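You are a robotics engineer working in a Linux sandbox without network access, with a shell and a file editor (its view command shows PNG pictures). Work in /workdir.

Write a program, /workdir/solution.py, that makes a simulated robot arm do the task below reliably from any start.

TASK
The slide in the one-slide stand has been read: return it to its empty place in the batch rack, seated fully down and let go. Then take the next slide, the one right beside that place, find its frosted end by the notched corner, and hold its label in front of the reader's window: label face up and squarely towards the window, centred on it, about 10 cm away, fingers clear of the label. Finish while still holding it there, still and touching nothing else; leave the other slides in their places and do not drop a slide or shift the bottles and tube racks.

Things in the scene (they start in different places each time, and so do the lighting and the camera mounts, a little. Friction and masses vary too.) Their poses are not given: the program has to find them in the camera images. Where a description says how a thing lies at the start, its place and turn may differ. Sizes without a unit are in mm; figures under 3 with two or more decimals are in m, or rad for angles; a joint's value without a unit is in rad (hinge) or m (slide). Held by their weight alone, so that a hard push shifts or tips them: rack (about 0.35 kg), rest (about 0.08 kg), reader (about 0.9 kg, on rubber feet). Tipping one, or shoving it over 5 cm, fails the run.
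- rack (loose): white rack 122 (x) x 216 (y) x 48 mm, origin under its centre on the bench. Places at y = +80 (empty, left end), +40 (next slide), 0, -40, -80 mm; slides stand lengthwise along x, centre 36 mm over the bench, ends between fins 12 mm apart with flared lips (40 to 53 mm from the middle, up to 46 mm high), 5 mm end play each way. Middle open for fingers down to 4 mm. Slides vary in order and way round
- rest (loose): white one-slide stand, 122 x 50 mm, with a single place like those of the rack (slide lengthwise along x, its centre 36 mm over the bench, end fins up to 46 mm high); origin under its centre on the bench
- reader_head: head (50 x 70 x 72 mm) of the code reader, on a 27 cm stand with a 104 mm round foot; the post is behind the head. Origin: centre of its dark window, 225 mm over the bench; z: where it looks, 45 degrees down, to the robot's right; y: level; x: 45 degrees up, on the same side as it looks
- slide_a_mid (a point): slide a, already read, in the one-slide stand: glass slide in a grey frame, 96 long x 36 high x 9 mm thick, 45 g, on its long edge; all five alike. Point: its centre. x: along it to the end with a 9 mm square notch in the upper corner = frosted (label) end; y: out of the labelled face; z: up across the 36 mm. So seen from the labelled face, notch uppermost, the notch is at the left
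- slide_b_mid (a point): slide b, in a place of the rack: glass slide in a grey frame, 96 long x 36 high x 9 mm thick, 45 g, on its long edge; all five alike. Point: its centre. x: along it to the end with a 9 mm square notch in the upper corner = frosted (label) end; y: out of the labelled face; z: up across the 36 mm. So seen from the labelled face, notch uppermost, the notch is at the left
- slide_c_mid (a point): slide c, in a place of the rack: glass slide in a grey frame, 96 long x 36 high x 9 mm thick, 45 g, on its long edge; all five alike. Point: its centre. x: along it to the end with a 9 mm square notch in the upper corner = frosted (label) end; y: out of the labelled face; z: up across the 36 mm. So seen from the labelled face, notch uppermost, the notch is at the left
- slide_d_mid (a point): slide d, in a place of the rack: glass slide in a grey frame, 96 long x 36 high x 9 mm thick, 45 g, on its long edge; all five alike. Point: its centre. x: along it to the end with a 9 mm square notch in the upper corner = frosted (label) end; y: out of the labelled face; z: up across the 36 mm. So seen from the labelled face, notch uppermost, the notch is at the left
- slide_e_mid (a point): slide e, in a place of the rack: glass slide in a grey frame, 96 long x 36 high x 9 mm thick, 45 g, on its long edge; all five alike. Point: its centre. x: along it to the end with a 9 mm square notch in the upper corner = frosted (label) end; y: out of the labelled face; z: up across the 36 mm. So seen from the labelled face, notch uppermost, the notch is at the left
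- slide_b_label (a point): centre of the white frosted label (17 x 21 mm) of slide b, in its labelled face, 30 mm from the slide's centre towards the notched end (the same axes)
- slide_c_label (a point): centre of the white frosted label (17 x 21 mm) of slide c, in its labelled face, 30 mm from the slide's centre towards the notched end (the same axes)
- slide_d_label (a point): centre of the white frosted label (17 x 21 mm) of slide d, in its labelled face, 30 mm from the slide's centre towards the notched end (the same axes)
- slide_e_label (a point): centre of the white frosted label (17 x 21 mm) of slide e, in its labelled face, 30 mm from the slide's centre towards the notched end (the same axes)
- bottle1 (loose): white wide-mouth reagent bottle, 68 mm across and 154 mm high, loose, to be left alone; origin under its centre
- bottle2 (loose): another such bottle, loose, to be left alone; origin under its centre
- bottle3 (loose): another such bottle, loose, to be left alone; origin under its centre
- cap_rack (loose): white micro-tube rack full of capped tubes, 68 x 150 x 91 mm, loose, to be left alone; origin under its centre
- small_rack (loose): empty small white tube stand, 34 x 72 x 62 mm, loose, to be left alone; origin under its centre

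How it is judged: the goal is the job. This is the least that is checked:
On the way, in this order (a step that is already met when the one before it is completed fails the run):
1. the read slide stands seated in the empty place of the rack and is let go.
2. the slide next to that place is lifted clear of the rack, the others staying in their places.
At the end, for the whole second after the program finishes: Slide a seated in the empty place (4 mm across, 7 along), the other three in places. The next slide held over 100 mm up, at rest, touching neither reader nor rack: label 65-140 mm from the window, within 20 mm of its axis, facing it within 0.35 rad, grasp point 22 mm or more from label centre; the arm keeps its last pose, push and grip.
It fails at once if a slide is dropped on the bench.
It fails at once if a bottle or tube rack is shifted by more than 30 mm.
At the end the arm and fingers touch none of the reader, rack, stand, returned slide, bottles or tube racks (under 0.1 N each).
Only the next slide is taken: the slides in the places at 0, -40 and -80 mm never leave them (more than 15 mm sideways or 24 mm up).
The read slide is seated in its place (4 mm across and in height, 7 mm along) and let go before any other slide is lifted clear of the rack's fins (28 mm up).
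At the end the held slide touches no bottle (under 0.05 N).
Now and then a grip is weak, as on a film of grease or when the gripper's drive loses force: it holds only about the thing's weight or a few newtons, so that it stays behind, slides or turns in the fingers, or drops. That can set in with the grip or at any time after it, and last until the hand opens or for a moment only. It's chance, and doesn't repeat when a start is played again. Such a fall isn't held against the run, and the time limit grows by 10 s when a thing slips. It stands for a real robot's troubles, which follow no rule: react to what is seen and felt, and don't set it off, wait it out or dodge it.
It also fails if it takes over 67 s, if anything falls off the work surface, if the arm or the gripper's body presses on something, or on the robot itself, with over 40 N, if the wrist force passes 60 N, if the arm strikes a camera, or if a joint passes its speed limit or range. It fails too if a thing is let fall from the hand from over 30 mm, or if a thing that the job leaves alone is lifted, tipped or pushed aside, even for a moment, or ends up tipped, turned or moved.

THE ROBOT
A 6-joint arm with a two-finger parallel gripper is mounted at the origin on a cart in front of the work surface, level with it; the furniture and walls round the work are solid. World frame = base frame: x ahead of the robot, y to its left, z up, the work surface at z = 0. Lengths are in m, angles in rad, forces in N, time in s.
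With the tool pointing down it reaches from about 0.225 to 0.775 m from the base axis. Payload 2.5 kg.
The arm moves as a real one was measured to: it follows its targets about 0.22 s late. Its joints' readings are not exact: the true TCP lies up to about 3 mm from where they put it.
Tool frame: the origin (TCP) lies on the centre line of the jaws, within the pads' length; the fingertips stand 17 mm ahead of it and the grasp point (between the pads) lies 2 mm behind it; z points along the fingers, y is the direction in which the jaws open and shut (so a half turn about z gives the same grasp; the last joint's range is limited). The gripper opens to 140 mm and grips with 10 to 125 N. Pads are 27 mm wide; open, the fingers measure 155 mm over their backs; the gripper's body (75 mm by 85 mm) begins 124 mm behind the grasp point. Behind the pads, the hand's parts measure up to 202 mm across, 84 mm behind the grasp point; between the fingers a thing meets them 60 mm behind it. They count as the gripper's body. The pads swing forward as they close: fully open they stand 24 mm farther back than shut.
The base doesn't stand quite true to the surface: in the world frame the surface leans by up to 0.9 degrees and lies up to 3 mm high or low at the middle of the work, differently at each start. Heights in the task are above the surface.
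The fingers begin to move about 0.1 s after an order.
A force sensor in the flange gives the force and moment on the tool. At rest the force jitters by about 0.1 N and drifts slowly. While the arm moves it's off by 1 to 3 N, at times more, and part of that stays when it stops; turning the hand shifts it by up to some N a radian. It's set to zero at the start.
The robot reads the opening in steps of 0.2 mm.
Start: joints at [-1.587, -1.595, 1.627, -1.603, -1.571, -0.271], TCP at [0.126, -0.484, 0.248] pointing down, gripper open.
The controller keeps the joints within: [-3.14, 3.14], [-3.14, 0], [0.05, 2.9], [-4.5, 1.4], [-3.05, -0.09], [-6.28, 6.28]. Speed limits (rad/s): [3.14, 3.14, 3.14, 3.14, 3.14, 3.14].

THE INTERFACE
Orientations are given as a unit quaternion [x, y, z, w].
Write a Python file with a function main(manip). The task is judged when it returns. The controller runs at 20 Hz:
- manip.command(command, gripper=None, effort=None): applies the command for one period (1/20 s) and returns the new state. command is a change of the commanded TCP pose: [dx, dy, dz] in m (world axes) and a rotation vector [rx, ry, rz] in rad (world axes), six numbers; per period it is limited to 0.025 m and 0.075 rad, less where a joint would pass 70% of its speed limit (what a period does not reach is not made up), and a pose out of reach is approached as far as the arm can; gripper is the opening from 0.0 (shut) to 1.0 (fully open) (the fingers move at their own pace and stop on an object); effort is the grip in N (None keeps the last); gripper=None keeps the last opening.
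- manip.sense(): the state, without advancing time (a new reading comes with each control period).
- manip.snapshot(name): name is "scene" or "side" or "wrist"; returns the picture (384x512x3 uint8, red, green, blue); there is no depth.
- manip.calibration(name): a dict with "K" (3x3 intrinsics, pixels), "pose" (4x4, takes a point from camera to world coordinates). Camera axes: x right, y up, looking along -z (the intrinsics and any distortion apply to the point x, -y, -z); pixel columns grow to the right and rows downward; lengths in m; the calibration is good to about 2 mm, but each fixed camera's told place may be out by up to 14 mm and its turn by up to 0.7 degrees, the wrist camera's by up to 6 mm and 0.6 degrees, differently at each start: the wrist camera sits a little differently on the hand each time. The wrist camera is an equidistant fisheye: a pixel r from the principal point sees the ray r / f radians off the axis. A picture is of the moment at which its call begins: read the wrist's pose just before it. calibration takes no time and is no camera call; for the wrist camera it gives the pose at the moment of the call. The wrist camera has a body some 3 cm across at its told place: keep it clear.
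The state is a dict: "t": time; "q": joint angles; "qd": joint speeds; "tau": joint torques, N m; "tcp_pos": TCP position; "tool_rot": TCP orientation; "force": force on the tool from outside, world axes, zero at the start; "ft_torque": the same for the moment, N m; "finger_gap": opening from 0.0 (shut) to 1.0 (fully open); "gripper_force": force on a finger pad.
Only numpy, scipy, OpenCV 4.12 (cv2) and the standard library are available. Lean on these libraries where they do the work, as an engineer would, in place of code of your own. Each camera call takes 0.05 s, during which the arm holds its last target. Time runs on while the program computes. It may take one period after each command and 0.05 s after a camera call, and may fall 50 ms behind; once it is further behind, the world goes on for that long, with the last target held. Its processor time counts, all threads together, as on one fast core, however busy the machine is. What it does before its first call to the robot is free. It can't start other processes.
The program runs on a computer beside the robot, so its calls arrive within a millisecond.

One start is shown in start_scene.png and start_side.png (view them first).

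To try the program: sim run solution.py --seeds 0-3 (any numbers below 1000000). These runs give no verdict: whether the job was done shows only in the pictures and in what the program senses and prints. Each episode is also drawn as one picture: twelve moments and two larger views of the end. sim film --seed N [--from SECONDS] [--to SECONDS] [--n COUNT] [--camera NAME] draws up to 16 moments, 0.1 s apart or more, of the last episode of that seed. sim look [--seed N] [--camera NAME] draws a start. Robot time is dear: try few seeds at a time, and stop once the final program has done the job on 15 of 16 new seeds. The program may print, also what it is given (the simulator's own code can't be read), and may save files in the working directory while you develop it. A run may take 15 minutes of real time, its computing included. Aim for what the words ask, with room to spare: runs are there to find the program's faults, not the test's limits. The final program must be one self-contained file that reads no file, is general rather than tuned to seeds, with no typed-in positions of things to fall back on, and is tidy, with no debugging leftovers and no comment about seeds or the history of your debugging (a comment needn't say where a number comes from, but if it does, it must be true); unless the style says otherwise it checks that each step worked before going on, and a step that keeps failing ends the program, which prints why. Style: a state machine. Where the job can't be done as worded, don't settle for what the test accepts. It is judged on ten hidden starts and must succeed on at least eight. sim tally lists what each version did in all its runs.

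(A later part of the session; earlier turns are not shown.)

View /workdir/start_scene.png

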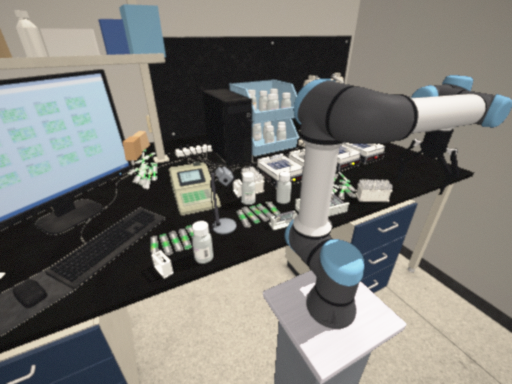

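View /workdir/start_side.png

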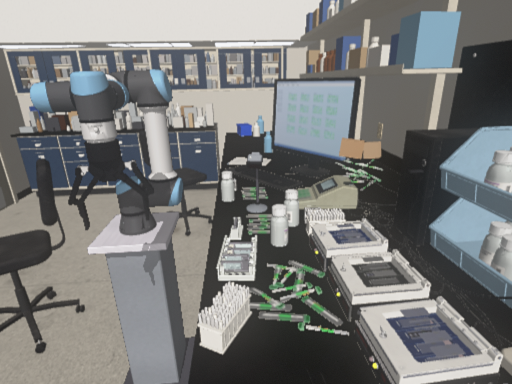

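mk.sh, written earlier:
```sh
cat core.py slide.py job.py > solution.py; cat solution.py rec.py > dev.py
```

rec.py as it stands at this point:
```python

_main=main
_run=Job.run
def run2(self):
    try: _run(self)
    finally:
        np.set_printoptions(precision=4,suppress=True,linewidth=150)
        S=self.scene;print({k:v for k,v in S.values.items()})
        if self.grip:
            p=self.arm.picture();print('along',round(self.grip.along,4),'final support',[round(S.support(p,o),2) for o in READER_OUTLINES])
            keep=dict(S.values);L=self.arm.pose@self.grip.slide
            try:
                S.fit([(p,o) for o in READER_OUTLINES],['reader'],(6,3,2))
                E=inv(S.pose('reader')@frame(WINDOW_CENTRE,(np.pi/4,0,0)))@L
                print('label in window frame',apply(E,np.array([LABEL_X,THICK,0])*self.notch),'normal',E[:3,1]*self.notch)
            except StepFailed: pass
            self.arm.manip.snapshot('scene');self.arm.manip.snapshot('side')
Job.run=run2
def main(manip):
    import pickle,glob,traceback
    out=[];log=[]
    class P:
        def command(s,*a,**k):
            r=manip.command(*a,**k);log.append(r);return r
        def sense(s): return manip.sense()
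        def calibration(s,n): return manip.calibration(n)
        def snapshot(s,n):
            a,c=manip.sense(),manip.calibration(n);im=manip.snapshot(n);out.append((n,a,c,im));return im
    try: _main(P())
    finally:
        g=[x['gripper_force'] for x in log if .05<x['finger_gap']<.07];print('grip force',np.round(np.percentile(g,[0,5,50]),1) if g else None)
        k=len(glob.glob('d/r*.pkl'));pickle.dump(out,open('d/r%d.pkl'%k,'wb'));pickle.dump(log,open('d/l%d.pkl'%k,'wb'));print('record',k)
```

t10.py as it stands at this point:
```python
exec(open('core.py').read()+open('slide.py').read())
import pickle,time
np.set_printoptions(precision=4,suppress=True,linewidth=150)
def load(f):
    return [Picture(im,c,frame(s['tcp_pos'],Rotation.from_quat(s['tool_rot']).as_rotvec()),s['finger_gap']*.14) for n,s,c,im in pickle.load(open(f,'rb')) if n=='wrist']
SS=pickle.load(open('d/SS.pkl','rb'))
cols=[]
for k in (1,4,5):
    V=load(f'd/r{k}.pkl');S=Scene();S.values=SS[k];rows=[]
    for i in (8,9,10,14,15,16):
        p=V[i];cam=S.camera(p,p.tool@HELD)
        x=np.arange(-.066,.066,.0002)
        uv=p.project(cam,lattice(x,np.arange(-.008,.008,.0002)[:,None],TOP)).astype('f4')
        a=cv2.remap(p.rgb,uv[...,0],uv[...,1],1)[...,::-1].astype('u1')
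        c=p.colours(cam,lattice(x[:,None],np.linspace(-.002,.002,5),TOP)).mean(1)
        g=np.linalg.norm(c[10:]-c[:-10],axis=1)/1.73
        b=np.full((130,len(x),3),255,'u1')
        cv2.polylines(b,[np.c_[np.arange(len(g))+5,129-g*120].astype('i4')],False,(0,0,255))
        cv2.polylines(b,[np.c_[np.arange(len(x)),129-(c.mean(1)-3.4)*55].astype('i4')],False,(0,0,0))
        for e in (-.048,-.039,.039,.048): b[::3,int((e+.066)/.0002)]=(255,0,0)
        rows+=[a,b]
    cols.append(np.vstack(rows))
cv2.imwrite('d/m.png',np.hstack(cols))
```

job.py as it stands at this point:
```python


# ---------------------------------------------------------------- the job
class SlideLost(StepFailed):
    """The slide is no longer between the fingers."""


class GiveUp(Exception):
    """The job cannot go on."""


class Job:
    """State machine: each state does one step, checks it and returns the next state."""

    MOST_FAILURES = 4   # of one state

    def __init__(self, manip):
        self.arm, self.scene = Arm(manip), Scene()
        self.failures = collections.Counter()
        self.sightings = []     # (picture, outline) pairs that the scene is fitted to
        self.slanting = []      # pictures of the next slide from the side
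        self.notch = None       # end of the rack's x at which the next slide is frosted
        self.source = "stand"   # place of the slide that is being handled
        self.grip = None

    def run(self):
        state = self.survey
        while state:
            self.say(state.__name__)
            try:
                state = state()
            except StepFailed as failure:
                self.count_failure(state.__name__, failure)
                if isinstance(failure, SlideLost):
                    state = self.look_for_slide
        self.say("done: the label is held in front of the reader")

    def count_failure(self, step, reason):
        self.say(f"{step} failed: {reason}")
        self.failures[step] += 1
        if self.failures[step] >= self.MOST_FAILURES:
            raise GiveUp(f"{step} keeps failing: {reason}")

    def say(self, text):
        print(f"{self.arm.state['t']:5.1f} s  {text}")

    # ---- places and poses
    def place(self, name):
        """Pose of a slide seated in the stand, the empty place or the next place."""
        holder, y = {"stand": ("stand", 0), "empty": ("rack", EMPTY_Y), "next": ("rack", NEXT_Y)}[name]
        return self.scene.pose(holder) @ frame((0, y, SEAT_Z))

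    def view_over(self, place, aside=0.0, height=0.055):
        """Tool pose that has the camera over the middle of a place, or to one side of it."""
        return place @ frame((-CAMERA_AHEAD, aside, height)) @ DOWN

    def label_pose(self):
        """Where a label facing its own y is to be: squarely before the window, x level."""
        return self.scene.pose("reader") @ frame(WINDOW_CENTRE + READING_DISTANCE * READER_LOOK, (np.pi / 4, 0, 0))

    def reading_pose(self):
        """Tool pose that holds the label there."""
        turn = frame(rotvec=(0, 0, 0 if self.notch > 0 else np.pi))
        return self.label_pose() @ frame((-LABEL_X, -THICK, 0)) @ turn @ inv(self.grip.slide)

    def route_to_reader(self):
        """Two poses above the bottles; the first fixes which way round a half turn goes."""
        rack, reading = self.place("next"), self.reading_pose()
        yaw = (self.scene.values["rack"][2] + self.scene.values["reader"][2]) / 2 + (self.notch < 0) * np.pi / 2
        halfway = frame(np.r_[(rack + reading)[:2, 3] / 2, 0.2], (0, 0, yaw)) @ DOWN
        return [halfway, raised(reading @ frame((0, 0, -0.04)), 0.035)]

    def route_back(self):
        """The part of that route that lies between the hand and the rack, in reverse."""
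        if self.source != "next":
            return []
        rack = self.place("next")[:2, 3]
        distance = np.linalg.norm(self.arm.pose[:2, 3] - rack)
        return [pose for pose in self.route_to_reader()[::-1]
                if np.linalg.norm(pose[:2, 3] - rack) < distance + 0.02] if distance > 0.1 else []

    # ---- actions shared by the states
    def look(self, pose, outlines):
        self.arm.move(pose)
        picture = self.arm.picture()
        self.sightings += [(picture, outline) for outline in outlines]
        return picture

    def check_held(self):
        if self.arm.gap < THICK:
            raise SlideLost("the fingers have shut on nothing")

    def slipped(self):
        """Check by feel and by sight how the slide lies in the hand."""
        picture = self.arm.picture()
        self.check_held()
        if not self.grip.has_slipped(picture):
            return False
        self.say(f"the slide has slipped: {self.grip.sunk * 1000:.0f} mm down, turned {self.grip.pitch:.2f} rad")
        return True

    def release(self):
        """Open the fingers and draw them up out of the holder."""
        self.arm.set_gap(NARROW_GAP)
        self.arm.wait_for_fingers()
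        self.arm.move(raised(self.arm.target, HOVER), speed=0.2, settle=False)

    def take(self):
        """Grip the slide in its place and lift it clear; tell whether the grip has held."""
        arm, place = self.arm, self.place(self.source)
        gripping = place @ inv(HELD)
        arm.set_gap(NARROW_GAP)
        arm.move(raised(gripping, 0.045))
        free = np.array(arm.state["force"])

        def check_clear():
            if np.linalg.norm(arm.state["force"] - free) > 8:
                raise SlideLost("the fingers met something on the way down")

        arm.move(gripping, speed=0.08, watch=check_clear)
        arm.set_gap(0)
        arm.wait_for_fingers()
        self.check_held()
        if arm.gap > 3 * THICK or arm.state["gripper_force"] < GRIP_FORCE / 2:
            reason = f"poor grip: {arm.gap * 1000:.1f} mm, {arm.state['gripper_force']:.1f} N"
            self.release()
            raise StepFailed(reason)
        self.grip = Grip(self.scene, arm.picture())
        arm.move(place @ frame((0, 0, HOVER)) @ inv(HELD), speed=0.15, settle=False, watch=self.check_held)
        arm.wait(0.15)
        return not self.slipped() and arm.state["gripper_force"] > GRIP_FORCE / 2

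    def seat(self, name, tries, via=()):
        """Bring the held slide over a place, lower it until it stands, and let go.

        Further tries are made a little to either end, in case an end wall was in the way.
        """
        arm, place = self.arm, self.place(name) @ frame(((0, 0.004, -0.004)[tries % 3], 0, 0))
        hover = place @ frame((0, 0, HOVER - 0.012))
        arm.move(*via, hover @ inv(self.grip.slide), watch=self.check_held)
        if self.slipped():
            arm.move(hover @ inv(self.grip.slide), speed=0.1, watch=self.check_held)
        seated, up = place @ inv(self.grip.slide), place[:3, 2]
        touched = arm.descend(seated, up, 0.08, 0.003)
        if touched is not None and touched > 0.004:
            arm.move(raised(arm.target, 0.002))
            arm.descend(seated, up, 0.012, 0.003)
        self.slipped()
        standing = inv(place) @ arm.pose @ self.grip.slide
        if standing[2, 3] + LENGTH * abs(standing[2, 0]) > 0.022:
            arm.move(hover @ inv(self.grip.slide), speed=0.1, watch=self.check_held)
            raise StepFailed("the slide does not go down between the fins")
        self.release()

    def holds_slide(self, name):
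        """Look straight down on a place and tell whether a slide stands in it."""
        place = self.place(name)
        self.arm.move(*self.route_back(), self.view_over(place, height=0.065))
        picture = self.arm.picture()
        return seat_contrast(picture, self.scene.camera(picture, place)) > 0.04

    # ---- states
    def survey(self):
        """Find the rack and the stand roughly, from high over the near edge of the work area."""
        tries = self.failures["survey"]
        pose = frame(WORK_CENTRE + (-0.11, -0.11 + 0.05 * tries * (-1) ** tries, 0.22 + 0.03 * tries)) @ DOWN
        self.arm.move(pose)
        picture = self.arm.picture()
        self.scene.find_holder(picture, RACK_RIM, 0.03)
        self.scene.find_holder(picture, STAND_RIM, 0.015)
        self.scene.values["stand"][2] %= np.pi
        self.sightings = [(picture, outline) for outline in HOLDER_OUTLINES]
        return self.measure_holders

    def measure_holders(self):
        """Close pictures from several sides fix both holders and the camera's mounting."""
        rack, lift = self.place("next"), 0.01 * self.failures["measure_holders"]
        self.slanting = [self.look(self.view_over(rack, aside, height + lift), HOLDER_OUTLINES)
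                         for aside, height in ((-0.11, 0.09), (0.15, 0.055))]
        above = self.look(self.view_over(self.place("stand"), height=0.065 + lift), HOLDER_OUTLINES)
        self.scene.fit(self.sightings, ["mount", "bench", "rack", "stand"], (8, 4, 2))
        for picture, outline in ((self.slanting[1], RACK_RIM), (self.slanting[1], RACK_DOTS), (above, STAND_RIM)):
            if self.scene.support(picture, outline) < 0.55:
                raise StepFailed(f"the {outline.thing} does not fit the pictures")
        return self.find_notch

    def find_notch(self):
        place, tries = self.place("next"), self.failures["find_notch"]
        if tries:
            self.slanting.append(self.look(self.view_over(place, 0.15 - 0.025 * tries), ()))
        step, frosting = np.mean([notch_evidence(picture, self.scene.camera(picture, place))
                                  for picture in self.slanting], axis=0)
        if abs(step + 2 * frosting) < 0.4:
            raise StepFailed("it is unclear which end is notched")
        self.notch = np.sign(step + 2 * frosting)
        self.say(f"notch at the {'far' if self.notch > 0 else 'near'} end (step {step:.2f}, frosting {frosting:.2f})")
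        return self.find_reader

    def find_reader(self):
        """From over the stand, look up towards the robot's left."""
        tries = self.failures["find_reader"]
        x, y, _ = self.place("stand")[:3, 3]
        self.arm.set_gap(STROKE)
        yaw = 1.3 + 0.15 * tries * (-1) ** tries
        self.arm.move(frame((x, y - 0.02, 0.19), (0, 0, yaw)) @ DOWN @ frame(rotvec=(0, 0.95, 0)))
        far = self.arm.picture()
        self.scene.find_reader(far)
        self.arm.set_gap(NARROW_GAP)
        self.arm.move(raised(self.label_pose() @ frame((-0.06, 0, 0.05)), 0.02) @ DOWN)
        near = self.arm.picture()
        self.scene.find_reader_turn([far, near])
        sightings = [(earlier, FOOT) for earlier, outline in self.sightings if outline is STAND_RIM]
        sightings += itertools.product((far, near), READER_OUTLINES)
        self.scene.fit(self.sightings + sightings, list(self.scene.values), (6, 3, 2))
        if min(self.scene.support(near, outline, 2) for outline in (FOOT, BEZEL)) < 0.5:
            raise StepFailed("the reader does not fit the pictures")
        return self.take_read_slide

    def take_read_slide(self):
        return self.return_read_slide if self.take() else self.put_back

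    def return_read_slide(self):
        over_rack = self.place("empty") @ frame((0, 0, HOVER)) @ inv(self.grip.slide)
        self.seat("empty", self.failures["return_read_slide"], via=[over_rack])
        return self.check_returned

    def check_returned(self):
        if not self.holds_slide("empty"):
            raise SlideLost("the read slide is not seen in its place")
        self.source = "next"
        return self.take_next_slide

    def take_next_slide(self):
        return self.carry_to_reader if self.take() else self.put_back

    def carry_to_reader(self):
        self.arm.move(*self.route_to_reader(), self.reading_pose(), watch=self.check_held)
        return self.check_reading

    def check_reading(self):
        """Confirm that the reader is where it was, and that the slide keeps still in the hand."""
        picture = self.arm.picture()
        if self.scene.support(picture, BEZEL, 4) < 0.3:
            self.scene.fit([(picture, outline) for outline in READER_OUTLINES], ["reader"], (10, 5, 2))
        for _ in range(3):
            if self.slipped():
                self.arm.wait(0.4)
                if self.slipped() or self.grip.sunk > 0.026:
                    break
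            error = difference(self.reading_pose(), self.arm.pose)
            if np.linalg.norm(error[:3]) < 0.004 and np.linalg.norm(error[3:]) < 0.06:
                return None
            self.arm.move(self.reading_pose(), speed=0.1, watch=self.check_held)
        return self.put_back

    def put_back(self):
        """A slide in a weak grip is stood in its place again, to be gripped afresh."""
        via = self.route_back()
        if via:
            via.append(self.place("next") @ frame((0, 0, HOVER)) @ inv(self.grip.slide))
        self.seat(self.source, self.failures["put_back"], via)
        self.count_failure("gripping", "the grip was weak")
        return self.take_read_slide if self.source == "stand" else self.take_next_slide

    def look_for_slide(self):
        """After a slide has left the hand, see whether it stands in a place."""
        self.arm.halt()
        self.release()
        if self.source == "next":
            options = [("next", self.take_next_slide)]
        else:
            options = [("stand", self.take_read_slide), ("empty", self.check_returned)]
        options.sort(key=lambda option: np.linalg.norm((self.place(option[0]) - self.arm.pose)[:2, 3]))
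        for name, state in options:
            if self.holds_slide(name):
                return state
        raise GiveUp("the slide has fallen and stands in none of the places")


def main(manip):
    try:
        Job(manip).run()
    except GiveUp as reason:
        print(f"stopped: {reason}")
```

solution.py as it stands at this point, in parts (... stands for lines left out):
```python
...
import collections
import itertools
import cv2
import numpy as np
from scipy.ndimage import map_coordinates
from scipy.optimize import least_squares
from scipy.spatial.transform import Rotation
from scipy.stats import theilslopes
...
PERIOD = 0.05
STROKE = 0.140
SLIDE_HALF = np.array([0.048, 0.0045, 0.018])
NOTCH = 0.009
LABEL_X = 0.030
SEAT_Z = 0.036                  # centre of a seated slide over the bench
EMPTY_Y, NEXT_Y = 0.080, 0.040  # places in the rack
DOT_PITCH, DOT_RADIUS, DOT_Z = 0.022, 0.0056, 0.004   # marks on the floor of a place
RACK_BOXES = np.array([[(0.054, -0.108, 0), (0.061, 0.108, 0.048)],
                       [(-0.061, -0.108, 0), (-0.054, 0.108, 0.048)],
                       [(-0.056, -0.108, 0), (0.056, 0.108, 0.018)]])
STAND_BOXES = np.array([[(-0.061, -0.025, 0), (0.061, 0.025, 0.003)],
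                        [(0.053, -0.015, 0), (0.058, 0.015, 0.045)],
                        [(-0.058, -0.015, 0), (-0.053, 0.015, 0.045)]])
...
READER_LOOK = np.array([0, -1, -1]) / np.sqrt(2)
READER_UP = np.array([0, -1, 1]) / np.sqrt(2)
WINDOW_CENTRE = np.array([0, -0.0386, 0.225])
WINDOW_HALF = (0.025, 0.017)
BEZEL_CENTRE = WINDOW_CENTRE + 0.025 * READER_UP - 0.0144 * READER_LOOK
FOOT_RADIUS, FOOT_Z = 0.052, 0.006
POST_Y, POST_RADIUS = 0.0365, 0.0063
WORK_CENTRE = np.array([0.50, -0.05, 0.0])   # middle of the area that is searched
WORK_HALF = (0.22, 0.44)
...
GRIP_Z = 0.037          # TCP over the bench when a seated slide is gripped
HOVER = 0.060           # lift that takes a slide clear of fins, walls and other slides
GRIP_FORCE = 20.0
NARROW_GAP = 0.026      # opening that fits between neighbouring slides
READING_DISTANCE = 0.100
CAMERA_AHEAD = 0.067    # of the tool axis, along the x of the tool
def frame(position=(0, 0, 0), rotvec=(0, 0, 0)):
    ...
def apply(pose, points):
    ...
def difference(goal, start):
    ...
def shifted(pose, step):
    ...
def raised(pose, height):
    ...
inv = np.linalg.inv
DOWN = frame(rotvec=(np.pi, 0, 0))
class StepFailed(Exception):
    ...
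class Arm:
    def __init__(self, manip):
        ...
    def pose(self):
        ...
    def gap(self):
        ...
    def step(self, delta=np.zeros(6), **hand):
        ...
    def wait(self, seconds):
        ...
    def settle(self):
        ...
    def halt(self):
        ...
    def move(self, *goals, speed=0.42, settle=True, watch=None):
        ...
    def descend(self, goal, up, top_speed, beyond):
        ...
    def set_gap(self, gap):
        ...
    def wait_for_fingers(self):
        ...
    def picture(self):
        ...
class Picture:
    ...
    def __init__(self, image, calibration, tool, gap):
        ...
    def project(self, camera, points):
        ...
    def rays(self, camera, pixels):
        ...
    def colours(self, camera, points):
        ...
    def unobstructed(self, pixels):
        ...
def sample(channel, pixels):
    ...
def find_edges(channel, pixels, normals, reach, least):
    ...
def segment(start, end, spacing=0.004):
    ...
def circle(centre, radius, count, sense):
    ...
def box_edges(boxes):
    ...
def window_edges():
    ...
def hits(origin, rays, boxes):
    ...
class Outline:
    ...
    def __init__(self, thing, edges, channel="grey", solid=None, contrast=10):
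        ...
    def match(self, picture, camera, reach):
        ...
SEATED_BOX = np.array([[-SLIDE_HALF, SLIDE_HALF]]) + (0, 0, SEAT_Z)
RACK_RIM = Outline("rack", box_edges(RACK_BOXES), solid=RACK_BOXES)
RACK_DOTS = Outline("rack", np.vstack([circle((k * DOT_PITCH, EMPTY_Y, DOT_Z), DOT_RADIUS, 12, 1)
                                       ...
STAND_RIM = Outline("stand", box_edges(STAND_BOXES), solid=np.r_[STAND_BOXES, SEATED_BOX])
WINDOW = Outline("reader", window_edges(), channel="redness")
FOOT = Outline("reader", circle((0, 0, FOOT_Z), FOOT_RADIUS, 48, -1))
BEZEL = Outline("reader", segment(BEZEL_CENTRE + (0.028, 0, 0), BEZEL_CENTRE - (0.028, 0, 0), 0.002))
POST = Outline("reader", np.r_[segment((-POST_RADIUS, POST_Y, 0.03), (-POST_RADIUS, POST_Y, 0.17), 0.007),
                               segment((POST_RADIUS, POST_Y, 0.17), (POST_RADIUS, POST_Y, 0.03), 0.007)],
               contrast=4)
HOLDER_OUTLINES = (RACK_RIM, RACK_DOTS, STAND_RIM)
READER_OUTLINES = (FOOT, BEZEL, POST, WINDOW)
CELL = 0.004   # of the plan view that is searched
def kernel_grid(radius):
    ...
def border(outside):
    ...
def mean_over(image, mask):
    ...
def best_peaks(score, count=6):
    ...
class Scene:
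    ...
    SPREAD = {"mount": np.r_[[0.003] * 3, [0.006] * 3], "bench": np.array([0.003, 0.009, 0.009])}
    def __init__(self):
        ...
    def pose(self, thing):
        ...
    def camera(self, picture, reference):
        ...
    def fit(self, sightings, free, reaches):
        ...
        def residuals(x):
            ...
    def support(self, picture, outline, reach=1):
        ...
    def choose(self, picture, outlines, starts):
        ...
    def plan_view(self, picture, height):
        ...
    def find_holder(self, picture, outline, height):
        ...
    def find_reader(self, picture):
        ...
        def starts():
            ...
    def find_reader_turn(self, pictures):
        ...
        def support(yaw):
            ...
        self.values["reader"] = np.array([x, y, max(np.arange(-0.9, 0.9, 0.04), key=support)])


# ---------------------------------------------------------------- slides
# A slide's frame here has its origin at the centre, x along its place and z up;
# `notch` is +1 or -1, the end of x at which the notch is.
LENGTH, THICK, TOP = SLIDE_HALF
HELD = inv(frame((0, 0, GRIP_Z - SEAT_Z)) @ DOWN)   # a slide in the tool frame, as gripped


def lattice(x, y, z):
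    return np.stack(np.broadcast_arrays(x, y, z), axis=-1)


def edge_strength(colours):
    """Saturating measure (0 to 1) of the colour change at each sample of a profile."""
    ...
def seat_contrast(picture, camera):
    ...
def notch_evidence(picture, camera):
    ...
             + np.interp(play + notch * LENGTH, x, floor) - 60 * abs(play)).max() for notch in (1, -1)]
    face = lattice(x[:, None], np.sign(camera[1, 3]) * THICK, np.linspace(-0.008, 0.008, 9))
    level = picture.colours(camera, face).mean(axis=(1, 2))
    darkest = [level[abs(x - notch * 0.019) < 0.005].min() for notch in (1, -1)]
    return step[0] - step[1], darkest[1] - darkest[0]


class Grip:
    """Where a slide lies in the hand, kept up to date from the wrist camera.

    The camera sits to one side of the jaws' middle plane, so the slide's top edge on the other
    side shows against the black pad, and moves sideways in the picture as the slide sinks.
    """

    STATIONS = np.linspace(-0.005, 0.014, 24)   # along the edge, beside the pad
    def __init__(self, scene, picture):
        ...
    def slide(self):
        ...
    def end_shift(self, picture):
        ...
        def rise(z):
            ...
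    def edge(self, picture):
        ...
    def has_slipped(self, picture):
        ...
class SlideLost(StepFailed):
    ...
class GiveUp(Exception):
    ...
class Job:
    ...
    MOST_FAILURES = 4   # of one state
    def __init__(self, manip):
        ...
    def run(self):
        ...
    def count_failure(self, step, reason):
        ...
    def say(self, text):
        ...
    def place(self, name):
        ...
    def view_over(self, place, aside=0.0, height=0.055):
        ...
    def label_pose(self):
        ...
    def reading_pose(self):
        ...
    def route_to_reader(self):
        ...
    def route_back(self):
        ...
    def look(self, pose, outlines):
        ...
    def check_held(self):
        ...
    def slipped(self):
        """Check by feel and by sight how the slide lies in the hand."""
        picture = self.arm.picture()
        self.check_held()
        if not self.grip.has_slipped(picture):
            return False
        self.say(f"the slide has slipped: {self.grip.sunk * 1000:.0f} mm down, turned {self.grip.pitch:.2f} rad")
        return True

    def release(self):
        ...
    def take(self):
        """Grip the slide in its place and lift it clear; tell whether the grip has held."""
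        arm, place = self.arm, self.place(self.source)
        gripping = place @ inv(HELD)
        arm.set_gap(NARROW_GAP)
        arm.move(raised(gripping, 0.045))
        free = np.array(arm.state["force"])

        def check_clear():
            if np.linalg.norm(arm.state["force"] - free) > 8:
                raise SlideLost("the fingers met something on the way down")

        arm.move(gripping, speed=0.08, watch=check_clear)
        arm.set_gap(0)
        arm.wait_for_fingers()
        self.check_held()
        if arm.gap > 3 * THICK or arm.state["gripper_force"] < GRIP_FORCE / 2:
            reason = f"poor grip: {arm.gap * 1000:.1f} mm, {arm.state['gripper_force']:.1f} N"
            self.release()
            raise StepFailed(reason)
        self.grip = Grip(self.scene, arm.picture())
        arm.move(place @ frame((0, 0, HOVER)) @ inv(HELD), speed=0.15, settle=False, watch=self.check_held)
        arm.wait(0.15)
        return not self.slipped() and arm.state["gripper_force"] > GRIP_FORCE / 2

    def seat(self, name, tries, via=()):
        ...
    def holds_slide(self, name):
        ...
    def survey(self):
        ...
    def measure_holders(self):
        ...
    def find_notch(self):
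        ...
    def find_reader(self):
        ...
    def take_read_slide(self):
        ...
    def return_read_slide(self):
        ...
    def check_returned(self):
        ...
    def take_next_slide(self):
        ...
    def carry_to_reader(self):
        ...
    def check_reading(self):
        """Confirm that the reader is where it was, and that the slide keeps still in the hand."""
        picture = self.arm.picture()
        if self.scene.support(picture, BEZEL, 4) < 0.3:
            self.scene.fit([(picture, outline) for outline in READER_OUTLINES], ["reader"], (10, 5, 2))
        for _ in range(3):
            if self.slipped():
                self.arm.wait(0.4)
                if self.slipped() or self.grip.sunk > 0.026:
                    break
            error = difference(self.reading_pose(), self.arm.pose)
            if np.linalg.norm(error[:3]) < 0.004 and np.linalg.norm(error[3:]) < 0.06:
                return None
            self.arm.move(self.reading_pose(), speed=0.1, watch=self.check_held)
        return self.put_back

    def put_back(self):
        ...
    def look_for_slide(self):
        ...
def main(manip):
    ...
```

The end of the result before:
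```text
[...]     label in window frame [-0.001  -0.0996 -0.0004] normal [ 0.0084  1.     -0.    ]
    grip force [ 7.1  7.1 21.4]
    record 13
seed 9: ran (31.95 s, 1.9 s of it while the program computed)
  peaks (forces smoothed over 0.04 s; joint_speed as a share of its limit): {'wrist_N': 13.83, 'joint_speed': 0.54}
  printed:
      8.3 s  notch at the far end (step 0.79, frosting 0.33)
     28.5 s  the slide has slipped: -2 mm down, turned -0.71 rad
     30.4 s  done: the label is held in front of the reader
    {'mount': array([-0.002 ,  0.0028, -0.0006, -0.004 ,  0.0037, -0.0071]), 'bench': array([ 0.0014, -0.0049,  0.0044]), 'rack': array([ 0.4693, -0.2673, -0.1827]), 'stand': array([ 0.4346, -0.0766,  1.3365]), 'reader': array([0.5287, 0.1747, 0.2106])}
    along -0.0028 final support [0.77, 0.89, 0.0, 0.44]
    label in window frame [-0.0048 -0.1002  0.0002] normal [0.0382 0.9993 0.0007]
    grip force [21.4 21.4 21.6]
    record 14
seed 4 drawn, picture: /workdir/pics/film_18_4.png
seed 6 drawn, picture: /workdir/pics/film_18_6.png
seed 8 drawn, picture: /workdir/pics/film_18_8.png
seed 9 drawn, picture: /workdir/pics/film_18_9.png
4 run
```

```bash
cd /workdir; cat > z.py <<'E'
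import pickle,numpy as np,cv2,sys
o=pickle.load(open(f'd/r{sys.argv[1]}.pkl','rb'));w=[x for x in o if x[0]=='wrist'][-int(sys.argv[2]):]
print([round(x[1]['t'],1) for x in w],[round(x[1]['finger_gap']*140,1) for x in w])
a=np.hstack([cv2.resize((255*(x[3][135:325,220:285,::-1]/255)**.7).astype('u1'),None,fx=4,fy=4,interpolation=cv2.INTER_CUBIC) for x in w])
cv2.imwrite('d/z.png',a)
E
python3 z.py 14 7; python3 - <<'E'
import pickle,numpy as np
l=pickle.load(open('d/l13.pkl','rb'));p=None
for s in l:
    g=round(s['gripper_force']/3)
    if g!=p: print(round(s['t'],2),round(s['gripper_force'],1),round(s['finger_gap']*140,1),s['tcp_pos'].round(3))
    p=g
E
```

View /workdir/d/z.png

```text
[25.4, 26.4, 28.4, 28.5, 28.9, 30.4, 30.5] [8.2, 8.2, 8.2, 8.2, 8.2, 8.2, 8.2]
0.05 0.0 140.0 [ 0.126 -0.484  0.248]
15.78 21.6 8.2 [ 0.417 -0.083  0.039]
20.48 22.9 8.2 [ 0.438 -0.221  0.039]
20.58 22.5 8.2 [ 0.438 -0.221  0.039]
20.68 0.0 18.1 [ 0.438 -0.221  0.039]
25.08 21.7 8.2 [ 0.437 -0.261  0.039]
25.33 11.8 8.7 [ 0.436 -0.261  0.039]
25.38 7.7 8.7 [ 0.436 -0.261  0.039]
25.43 7.2 8.8 [ 0.436 -0.261  0.04 ]
29.03 0.0 18.8 [ 0.436 -0.261  0.036]
32.03 21.6 8.2 [ 0.437 -0.261  0.039]
```

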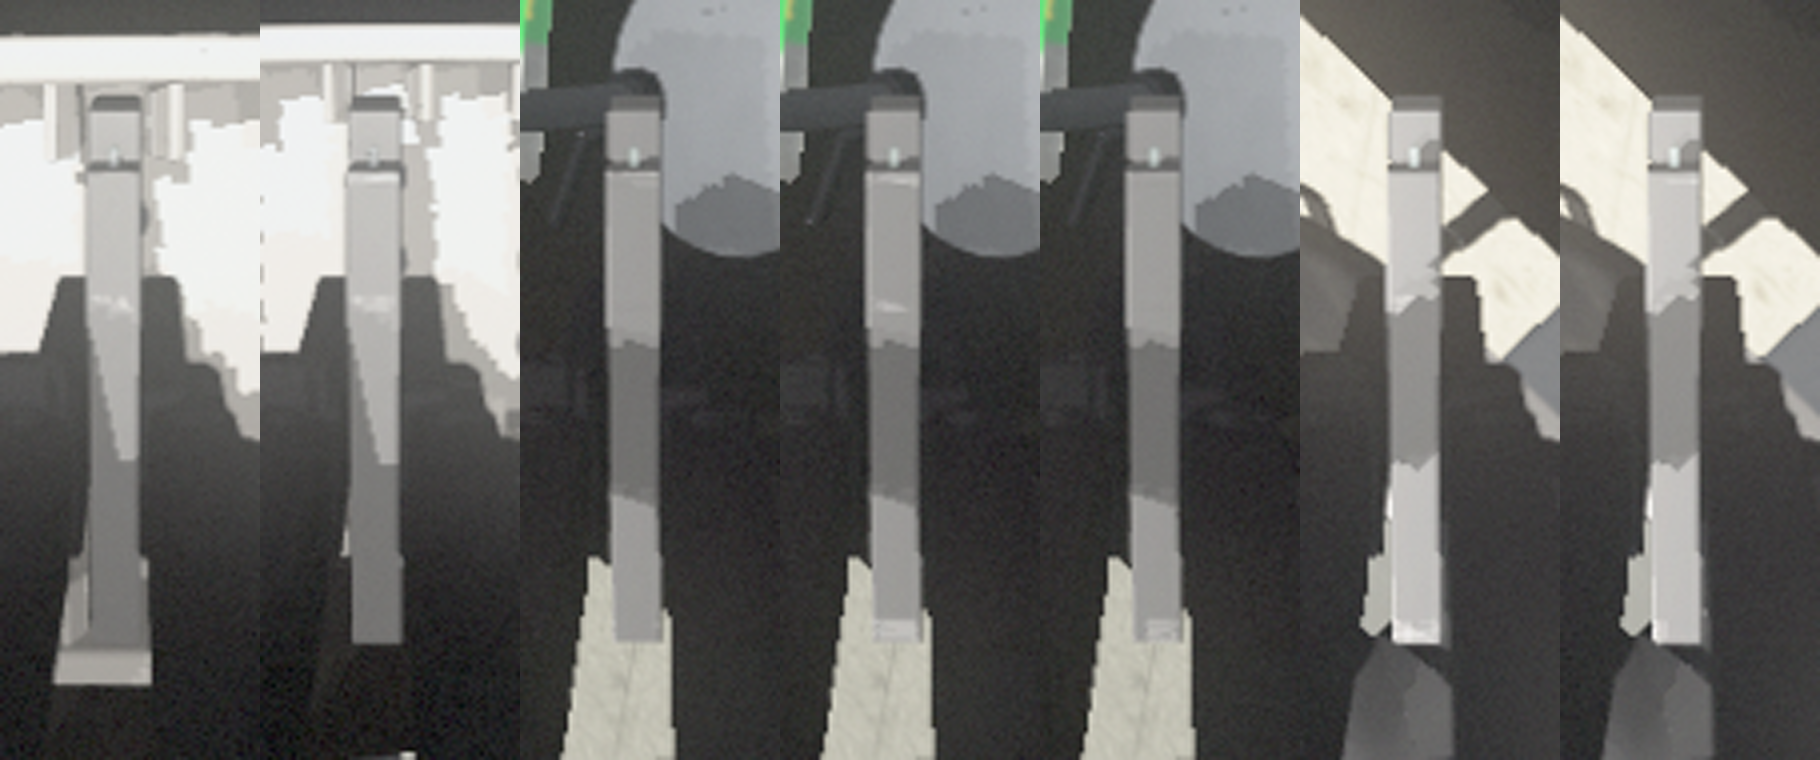

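```bash
cd /workdir; cat > ed.py <<'E'
def edit(f,pairs):
    s=open(f).read()
    for p in pairs:
        if len(p)==2:
            assert s.count(p[0])==1,p[0]
            s=s.replace(*p)
        else:
            i=s.index(p[0]);j=s.index(p[1],i) if p[1] else len(s);s=s[:i]+p[2]+s[j:]
    open(f,'w').write(s)
E
python3 - <<'E'
from ed import edit
edit('slide.py',[("class Grip:",None,'''def shifts_around(centre, *spans):
    """Rows of (along, sunk, pitch) within the spans of a centre, and the cost of each."""
    steps = np.stack(np.meshgrid(*(np.linspace(-1, 1, 21 if span else 1) * bool(span) for span in spans)), axis=-1)
    return centre + steps.reshape(-1, 3) * spans, (steps.reshape(-1, 3) ** 2).sum(axis=1)


class Grip:
    """Where a slide lies in the hand, kept up to date from the wrist camera.

    The camera sits to one side of the jaws' middle plane, so the slide's top edge on the other
    side shows against the black pad, and moves sideways in the picture as the slide sinks.
    Shadows can mimic that, so a slip counts only if the slide's corners have moved to match.
    """

    STATIONS = np.linspace(-0.005, 0.014, 24)   # along the edge, beside the pad

    def __init__(self, scene, picture, notches):
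        """Begin with a picture of the slide gripped and still seated, and the ends its notch may be at."""
        self.camera, self.notches = scene.camera(picture, picture.tool @ HELD), notches
        self.first_edge = self.side_edge(picture)
        _, self.shift = self.match_corners(picture, np.zeros(3), 0.005, 0, 0)   # along, sunk, pitch

    @property
    def slide(self):
        """The slide's pose in the tool frame."""
        along, sunk, pitch = self.shift
        return HELD @ frame((along, 0, -sunk), (0, pitch, 0))

    def match_corners(self, picture, centre, *spans):
        """The shift near `centre` that best puts the slide's corners on edges, and its score."""
        x = np.arange(-0.085, 0.085, 0.0004)
        line = lattice(x[:, None], np.linspace(-0.002, 0.002, 5), TOP)
        strength = edge_strength(picture.colours(self.camera, line).mean(axis=1))
        shifts, cost = shifts_around(centre, *spans)
        (along, sunk, pitch), (camera_x, _, camera_z) = shifts.T, self.camera[:3, 3]

        def seen_at(corner_x, corner_z):
            """Where the camera sees a corner against the top edge of an unshifted slide."""
            ray_x = along + corner_x * np.cos(pitch) + corner_z * np.sin(pitch) - camera_x
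            ray_z = -sunk + corner_z * np.cos(pitch) - corner_x * np.sin(pitch) - camera_z
            return camera_x + ray_x * (TOP - camera_z) / ray_z

        def edge(position):
            return np.interp(position, x, strength, left=0, right=0)

        def score(notch):
            top, bottom = seen_at(LENGTH, TOP - NOTCH * (notch > 0)), seen_at(LENGTH, -TOP)
            far = seen_at(-LENGTH + NOTCH * (notch < 0), TOP)
            return edge(np.maximum(top, bottom)) + 0.7 * edge(top) * (bottom > top + 0.001) + edge(far)

        scores = np.max([score(notch) for notch in self.notches], axis=0) - 0.3 * cost
        return scores.max(), shifts[scores.argmax()]

    def side_edge(self, picture):
        """Sideways distance from the camera at which each station of the edge appears; NaN if unseen."""
        side = -np.sign(self.camera[1, 3])
        pixels, inward = (picture.project(self.camera, lattice(self.STATIONS, side * y, TOP))
                          for y in (THICK, THICK - 0.001))
        scale = np.linalg.norm(inward - pixels, axis=1)
        normals = (inward - pixels) / scale[:, None]
        offsets = np.arange(-3, 6, 0.25)
        profile = sample(picture.grey, pixels[:, None] + offsets[:, None] * normals[:, None])
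        off_pad = offsets[(profile > np.minimum.accumulate(profile, axis=1) + 12).argmax(axis=1)]
        found, seen = find_edges(picture.grey, pixels + normals * (off_pad[:, None] + 0.25), normals, 1, 6)
        inset = 0.001 * ((found - pixels) * normals).sum(axis=1) / scale
        return np.where(seen, abs(self.camera[1, 3]) + THICK - inset, np.nan)

    def has_slipped(self, picture):
        """Measure the slide's pose again; adopt it if it is clearly different."""
        ratio = self.first_edge / self.side_edge(picture)
        seen = np.isfinite(ratio)
        if seen.sum() < 8:
            return False
        x = (self.camera[0, 3] + (self.STATIONS - self.camera[0, 3]) * ratio)[seen]
        sunk = ((self.camera[2, 3] - TOP) * (ratio - 1))[seen]
        slope, _, low, high = theilslopes(sunk, x)
        slope *= low > 0.15 or high < -0.15
        guess = np.array([self.shift[0], np.median(sunk - slope * x), np.arctan(slope)])
        if (abs(guess - self.shift) < NO_SLIP).all():
            return False
        stayed, _ = self.match_corners(picture, self.shift, 0.001, 0.003, 0.03)
        moved, shift = self.match_corners(picture, guess, 0.003 + 0.01 * abs(guess[2]), 0.006, 0.2)
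        if moved < stayed + 0.1 or (abs(shift - self.shift) < NO_SLIP).all():
            return False
        self.shift = shift
        return True
'''),("as gripped\n","as gripped\nNO_SLIP = (0.004, 0.004, 0.15)   # changes along, down and in pitch that are too small to count\n")])
edit('job.py',[("Grip(self.scene, arm.picture())",'Grip(self.scene, arm.picture(), [self.notch] if self.source == "next" else [1, -1])'),
('''        self.say(f"the slide has slipped: {self.grip.sunk * 1000:.0f} mm down, turned {self.grip.pitch:.2f} rad")''','''        _, sunk, pitch = self.grip.shift
        self.say(f"the slide has slipped: {sunk * 1000:.0f} mm down, turned {pitch:.2f} rad")'''),
("self.grip.sunk > 0.026","self.grip.shift[1] > 0.026")])
edit('rec.py',[("self.grip.along","self.grip.shift[0]")])
E
sh mk.sh; cat > t15.py <<'E'
import sys,os
exec(open('solution.py').read());exec(open('t10.py').read().split('SS=')[0].split('\n',1)[1])
cache=pickle.load(open('d/cache.pkl','rb')) if os.path.exists('d/cache.pkl') else {}
np.set_printoptions(precision=1,suppress=True,linewidth=200)
rng=np.random.default_rng(0);veto=[]
for k in map(int,sys.argv[1:]):
    V=load(f'd/r{k}.pkl');S=Scene()
    if k not in cache:
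        S.find_holder(V[0],RACK_RIM,.03);S.find_holder(V[0],STAND_RIM,.015);S.values['stand'][2]%=np.pi
        n=5 if k<6 else 4
        s=[(p,o) for p in V[:n] for o in HOLDER_OUTLINES]
        S.fit(s,['mount','bench','rack','stand'],(8,4,2));S.find_reader(V[n])
        S.fit(s+[(V[n],o) for o in READER_OUTLINES]+[(p,FOOT) for p in V[:n]],list(S.values),(6,3,2));cache[k]=S.values
    S.values=cache[k];g=None;out=[]
    for p in V:
        if not .005<p.gap<.012: g=None;continue
        if g is None or (k!=6 and p.tool[2,3]<.05 and np.linalg.norm(p.tool[:2,3]-ref.tool[:2,3])<.003 and False): g=Grip(S,p,[1,-1]);ref=p;s0=g.shift.copy();out.append(f'| {s0[0]*1000:.1f}:');continue
        g.shift=s0.copy();raw=190*np.nanmedian(g.first_edge/g.side_edge(p)-1)
        out.append(str(g.shift*[1000,1000,57]) if g.has_slipped(p) else f'{raw:.1f}')
        if k!=6:
            for _ in range(10):
                guess=s0+[0,rng.uniform(-10,20),0]*np.array(.001)+[0,0,rng.choice([0,0,.6,-.6])]
                a,_=g.match_corners(p,s0,.001,.003,.03);b,sh=g.match_corners(p,guess,.003+.01*abs(guess[2]),.006,.2)
                veto.append(b<a+.1 or (abs(sh-s0)<NO_SLIP).all())
    print(k,*out)
print('veto',np.mean(veto));pickle.dump(cache,open('d/cache.pkl','wb'))
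E
OPENBLAS_NUM_THREADS=1 python3 t15.py 1 4 5 6 7 8 9 10 11 12 13 14
```

```text
1 | 0.5: 0.1 -0.0 -0.7 | 1.5: 0.2 -0.3
4 | 0.5: -0.8 -0.4 0.1 | -0.5: -0.1 0.2
5 | 0.5: -0.1 -0.7 -0.2 | -0.5: -0.0 0.1
6 | 0.0: -0.1 7.6 14.5 28.4 nan nan 11.5
7 | -0.5: -0.1 0.1 -0.0 | -0.5: -0.0 -0.2 -0.0
8 | 0.0: 0.4 -0.1 -0.0 | 2.0: 0.1 0.1 0.2
9 | 0.0: -0.6 0.5 -0.4 | -0.5: -0.1 -1.2 -1.1 -1.5
10 | 0.0: -0.0 -2.5 -0.5 | -0.5: -0.2 -0.2 -0.1 -0.1
11 | 0.0: -0.0 0.4 0.3 | -1.0: -0.3 -0.9 -1.4 -1.6
12 | 0.0: 0.0 -0.9 -0.2 | -0.5: -0.3 0.4 0.2 -0.2
13 | 0.0: -0.0 -0.2 0.2 | -1.0: -1.4 -1.0 -3.7 0.0 0.2 0.2 0.2 0.2
14 | -0.5: -0.6 -0.5 -0.5 | 0.0: 0.6 -3.1 [ -0.7  -1.8 -20.4] -4.5 -2.8 -2.6
veto 0.9546666666666667
/workdir/t15.py:18: RuntimeWarning: All-NaN slice encountered
  g.shift=s0.copy();raw=190*np.nanmedian(g.first_edge/g.side_edge(p)-1)
```

```bash
cd /workdir; python3 z.py 6 8; cp d/z.png d/m.png; cat > t16.py <<'E'
exec(open('t15.py').read().split('for k in map')[0])
np.set_printoptions(precision=2)
for k,ii in ((6,range(-8,0)),(14,range(-7,0))):
    V=load(f'd/r{k}.pkl');S=Scene();S.values=cache[k];g=Grip(S,V[ii[0]],[1]);print(g.camera[:3,3]*1000)
    for i in ii:
        p=V[i];print((190*(g.first_edge/g.side_edge(p)-1)).round(0)[::2],g.match_corners(p,g.shift,.001,.003,.03)[0])
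        side=-np.sign(g.camera[1,3]);print('   ',sample(p.grey,p.project(g.camera,lattice(.004,side*np.arange(.007,0,-.0004),TOP))).round())
E
python3 t16.py
```

View /workdir/d/m.png

```text
[14.6, 15.7, 19.4, 22.9, 26.7, 30.8, 35.1, 39.3] [8.2, 8.2, 8.1, 7.9, 7.6, 8.2, 8.2, 8.1]
[ 70.43 -11.41 207.25]
[nan nan nan nan nan nan nan nan nan  0.  0.  0.] 2.433593907749479
    [ 27.  27.  26.  27.  30.  35.  50.  68.  89. 103. 107. 108. 108. 108. 108. 108. 108. 108.]
[nan nan nan nan nan nan nan nan nan -0. -1. nan] 2.6086531380195144
    [24. 24. 24. 25. 27. 31. 45. 62. 81. 94. 98. 99. 99. 99. 99. 99. 99. 99.]
[nan nan nan nan nan nan nan nan nan  8.  6. nan] 2.3454782773518503
    [24. 24. 24. 24. 25. 27. 32. 40. 57. 74. 89. 95. 98. 98. 98. 98. 98. 98.]
[nan nan nan nan nan nan nan nan nan 15. 15. nan] 2.0521079754852027
    [26. 26. 27. 26. 26. 25. 26. 29. 38. 51. 68. 82. 95. 97. 98. 98. 98. 98.]
[nan nan nan nan nan nan nan nan nan 27. 27. 31.] 1.681211211590751
    [25. 25. 24. 25. 25. 25. 25. 26. 26. 29. 34. 46. 62. 80. 92. 96. 97. 97.]
[nan nan nan nan nan nan nan nan nan nan nan nan] 0.912364324781238
    [ 26.  26.  27.  27.  28.  31.  50.  74. 109. 136. 153. 154. 148. 129. 116. 112. 109. 107.]
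[nan nan nan nan nan nan nan nan nan nan nan nan] 1.9693846665462402
    [ 29.  28.  28.  28.  29.  31.  42.  57.  81.  98. 108. 111. 112. 110. 108. 108. 108. 108.]
[nan nan nan nan nan nan nan nan nan 10. nan 12.] 1.62406947153614
    [ 26.  26.  26.  26.  27.  29.  33.  41.  71. 104. 143. 158. 164. 159. 151. 135. 119. 102.]
[ 70.18  -4.94 206.83]
[ 0.  0.  0.  0.  0.  0.  0. nan nan nan nan nan] 2.5634718846809172
    [ 51.  51.  51.  51.  53.  57.  69.  80.  93.  99. 104. 115. 127. 142. 149. 152. 152. 152.]
[-1. -0.  3. -2.  1.  1.  3. nan nan nan nan nan] 2.697887092593586
    [ 49.  49.  49.  50.  53.  57.  67.  78.  91.  99. 105. 117. 129. 142. 148. 151. 150. 150.]
[-1. nan -0. -3. -5. -4. -5. nan nan nan nan nan] 2.4914840046349034
    [21. 20. 20. 21. 25. 30. 44. 57. 72. 77. 80. 80. 80. 81. 80. 79. 79. 79.]
[-2. nan -1. -4. -4. -4. -6. nan nan nan nan nan] 1.8991124187349062
    [21. 21. 21. 21. 24. 29. 43. 57. 71. 77. 80. 80. 80. 80. 81. 81. 80. 80.]
[-1. nan  1. nan -3. -5. -7. nan nan nan nan nan] 2.109078814140588
    [18. 19. 20. 20. 24. 29. 44. 58. 72. 78. 80. 80. 80. 80. 80. 80. 80. 80.]
[-1. nan nan nan nan -2. -4. nan nan nan nan nan] 2.664040402550554
    [ 42.  42.  42.  42.  46.  52.  69.  86. 103. 109. 113. 113. 113. 113. 113. 114. 113. 113.]
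[-2. nan nan nan -2. -4. -6. nan nan nan nan nan] 2.661453313037019
    [ 40.  41.  41.  42.  46.  53.  69.  86. 103. 110. 113. 113. 113. 113. 113. 114. 114. 113.]
```

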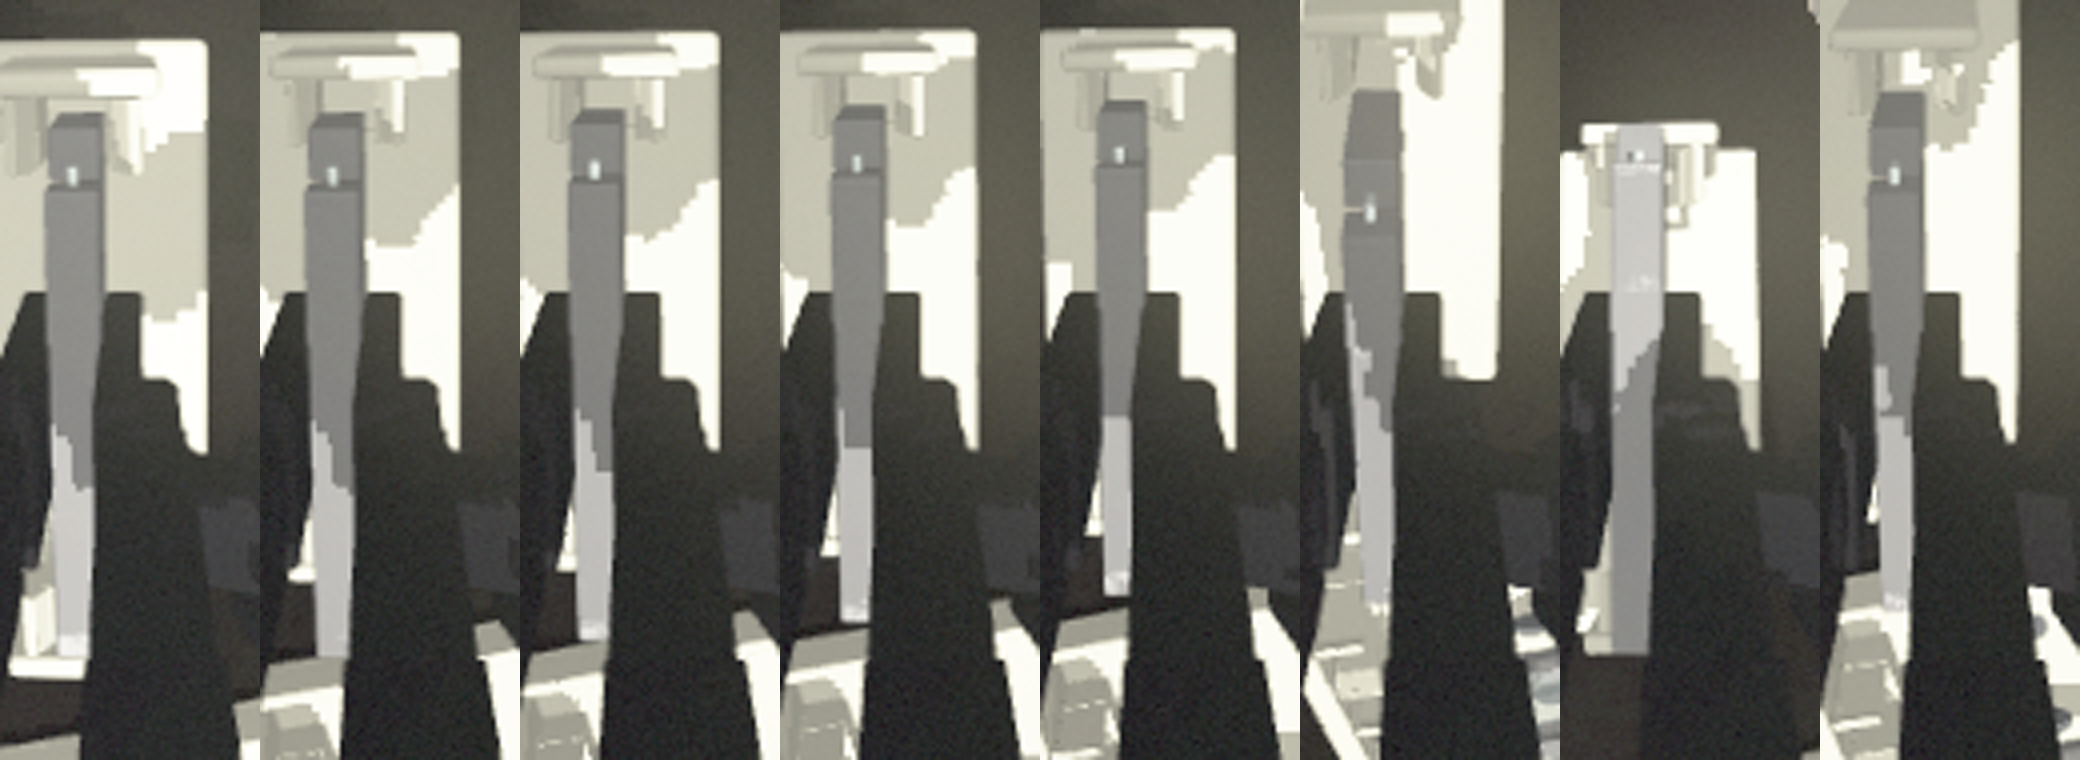

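```bash
cd /workdir; python3 - <<'E'
from ed import edit
edit('slide.py',[("(off_pad[:, None] + 0.25), normals, 1, 6)","(off_pad[:, None] + 0.75), normals, 1.5, 6)"),
("        self.first_edge =","        self.side = -np.sign(self.camera[1, 3])\n        self.first_edge ="),
("        side = -np.sign(self.camera[1, 3])\n        pixels","        pixels"),("STATIONS, side * y","STATIONS, self.side * y"),
("np.linspace(-0.002, 0.002, 5), TOP)\n        strength","self.side * np.linspace(-0.001, 0.003, 5), TOP)\n        strength"),
("        if moved < stayed + 0.1 or (abs(shift - self.shift) < NO_SLIP).all():","        change = abs(shift - self.shift)\n        if moved < stayed + 0.1 + 1.5 * change[2] or (change < NO_SLIP).all():")])
edit('job.py',[("    def reading_pose(self):","    def route_to_reader",'''    def reading_pose(self):
        """Tool pose that holds the label there; a slide turned in its own plane reads just as well."""
        label = apply(self.grip.slide, self.notch * np.array([LABEL_X, THICK, 0]))
        turn = frame(rotvec=(0, 0, 0 if self.notch > 0 else np.pi))
        return self.label_pose() @ turn @ DOWN @ frame(-label)

''')])
E
sh mk.sh; OPENBLAS_NUM_THREADS=1 python3 t15.py 1 4 5 6 7 8 9 10 11 12 13 14
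```

```text
1 | 0.5: 0.1 -0.0 -0.4 | 1.5: 0.2 -0.1
4 | -0.5: -0.0 -0.6 -0.8 | -0.5: -0.2 0.1
5 | 0.5: -0.3 -1.2 -0.7 | -0.5: -0.0 0.1
6 | 0.0: -0.1 [0.  6.6 0. ] [ 0.  11.3  0. ] [-0.3 27.   0. ] [  2.    2.  -19.1] 2.4 [ 1.2 12.1 -8. ]
7 | -0.5: -0.2 -0.2 -0.5 | -0.5: -0.1 0.0 0.6
8 | 0.0: 0.1 -0.2 -0.4 | -0.5: 0.1 0.5 0.4
9 | 0.0: -0.7 0.0 -0.5 | -1.0: -0.0 -1.2 -0.9 -1.3
10 | 0.0: -0.2 -0.8 0.2 | -0.5: -0.0 -0.1 0.0 0.2
11 | 0.0: -0.2 0.1 0.3 | -1.0: -0.2 -0.8 -1.4 -1.5
12 | 0.0: -0.0 -0.6 -0.0 | -0.5: -0.2 0.5 0.1 0.0
13 | 0.0: -0.1 -0.3 -0.5 | -1.0: -1.1 -0.7 -2.5 -0.0 0.1 0.2 0.2 0.1
14 | -0.5: -0.3 -0.5 -0.5 | 0.0: 0.1 -4.3 -4.2 -5.0 -1.5 -2.0
veto 0.9466666666666667
```

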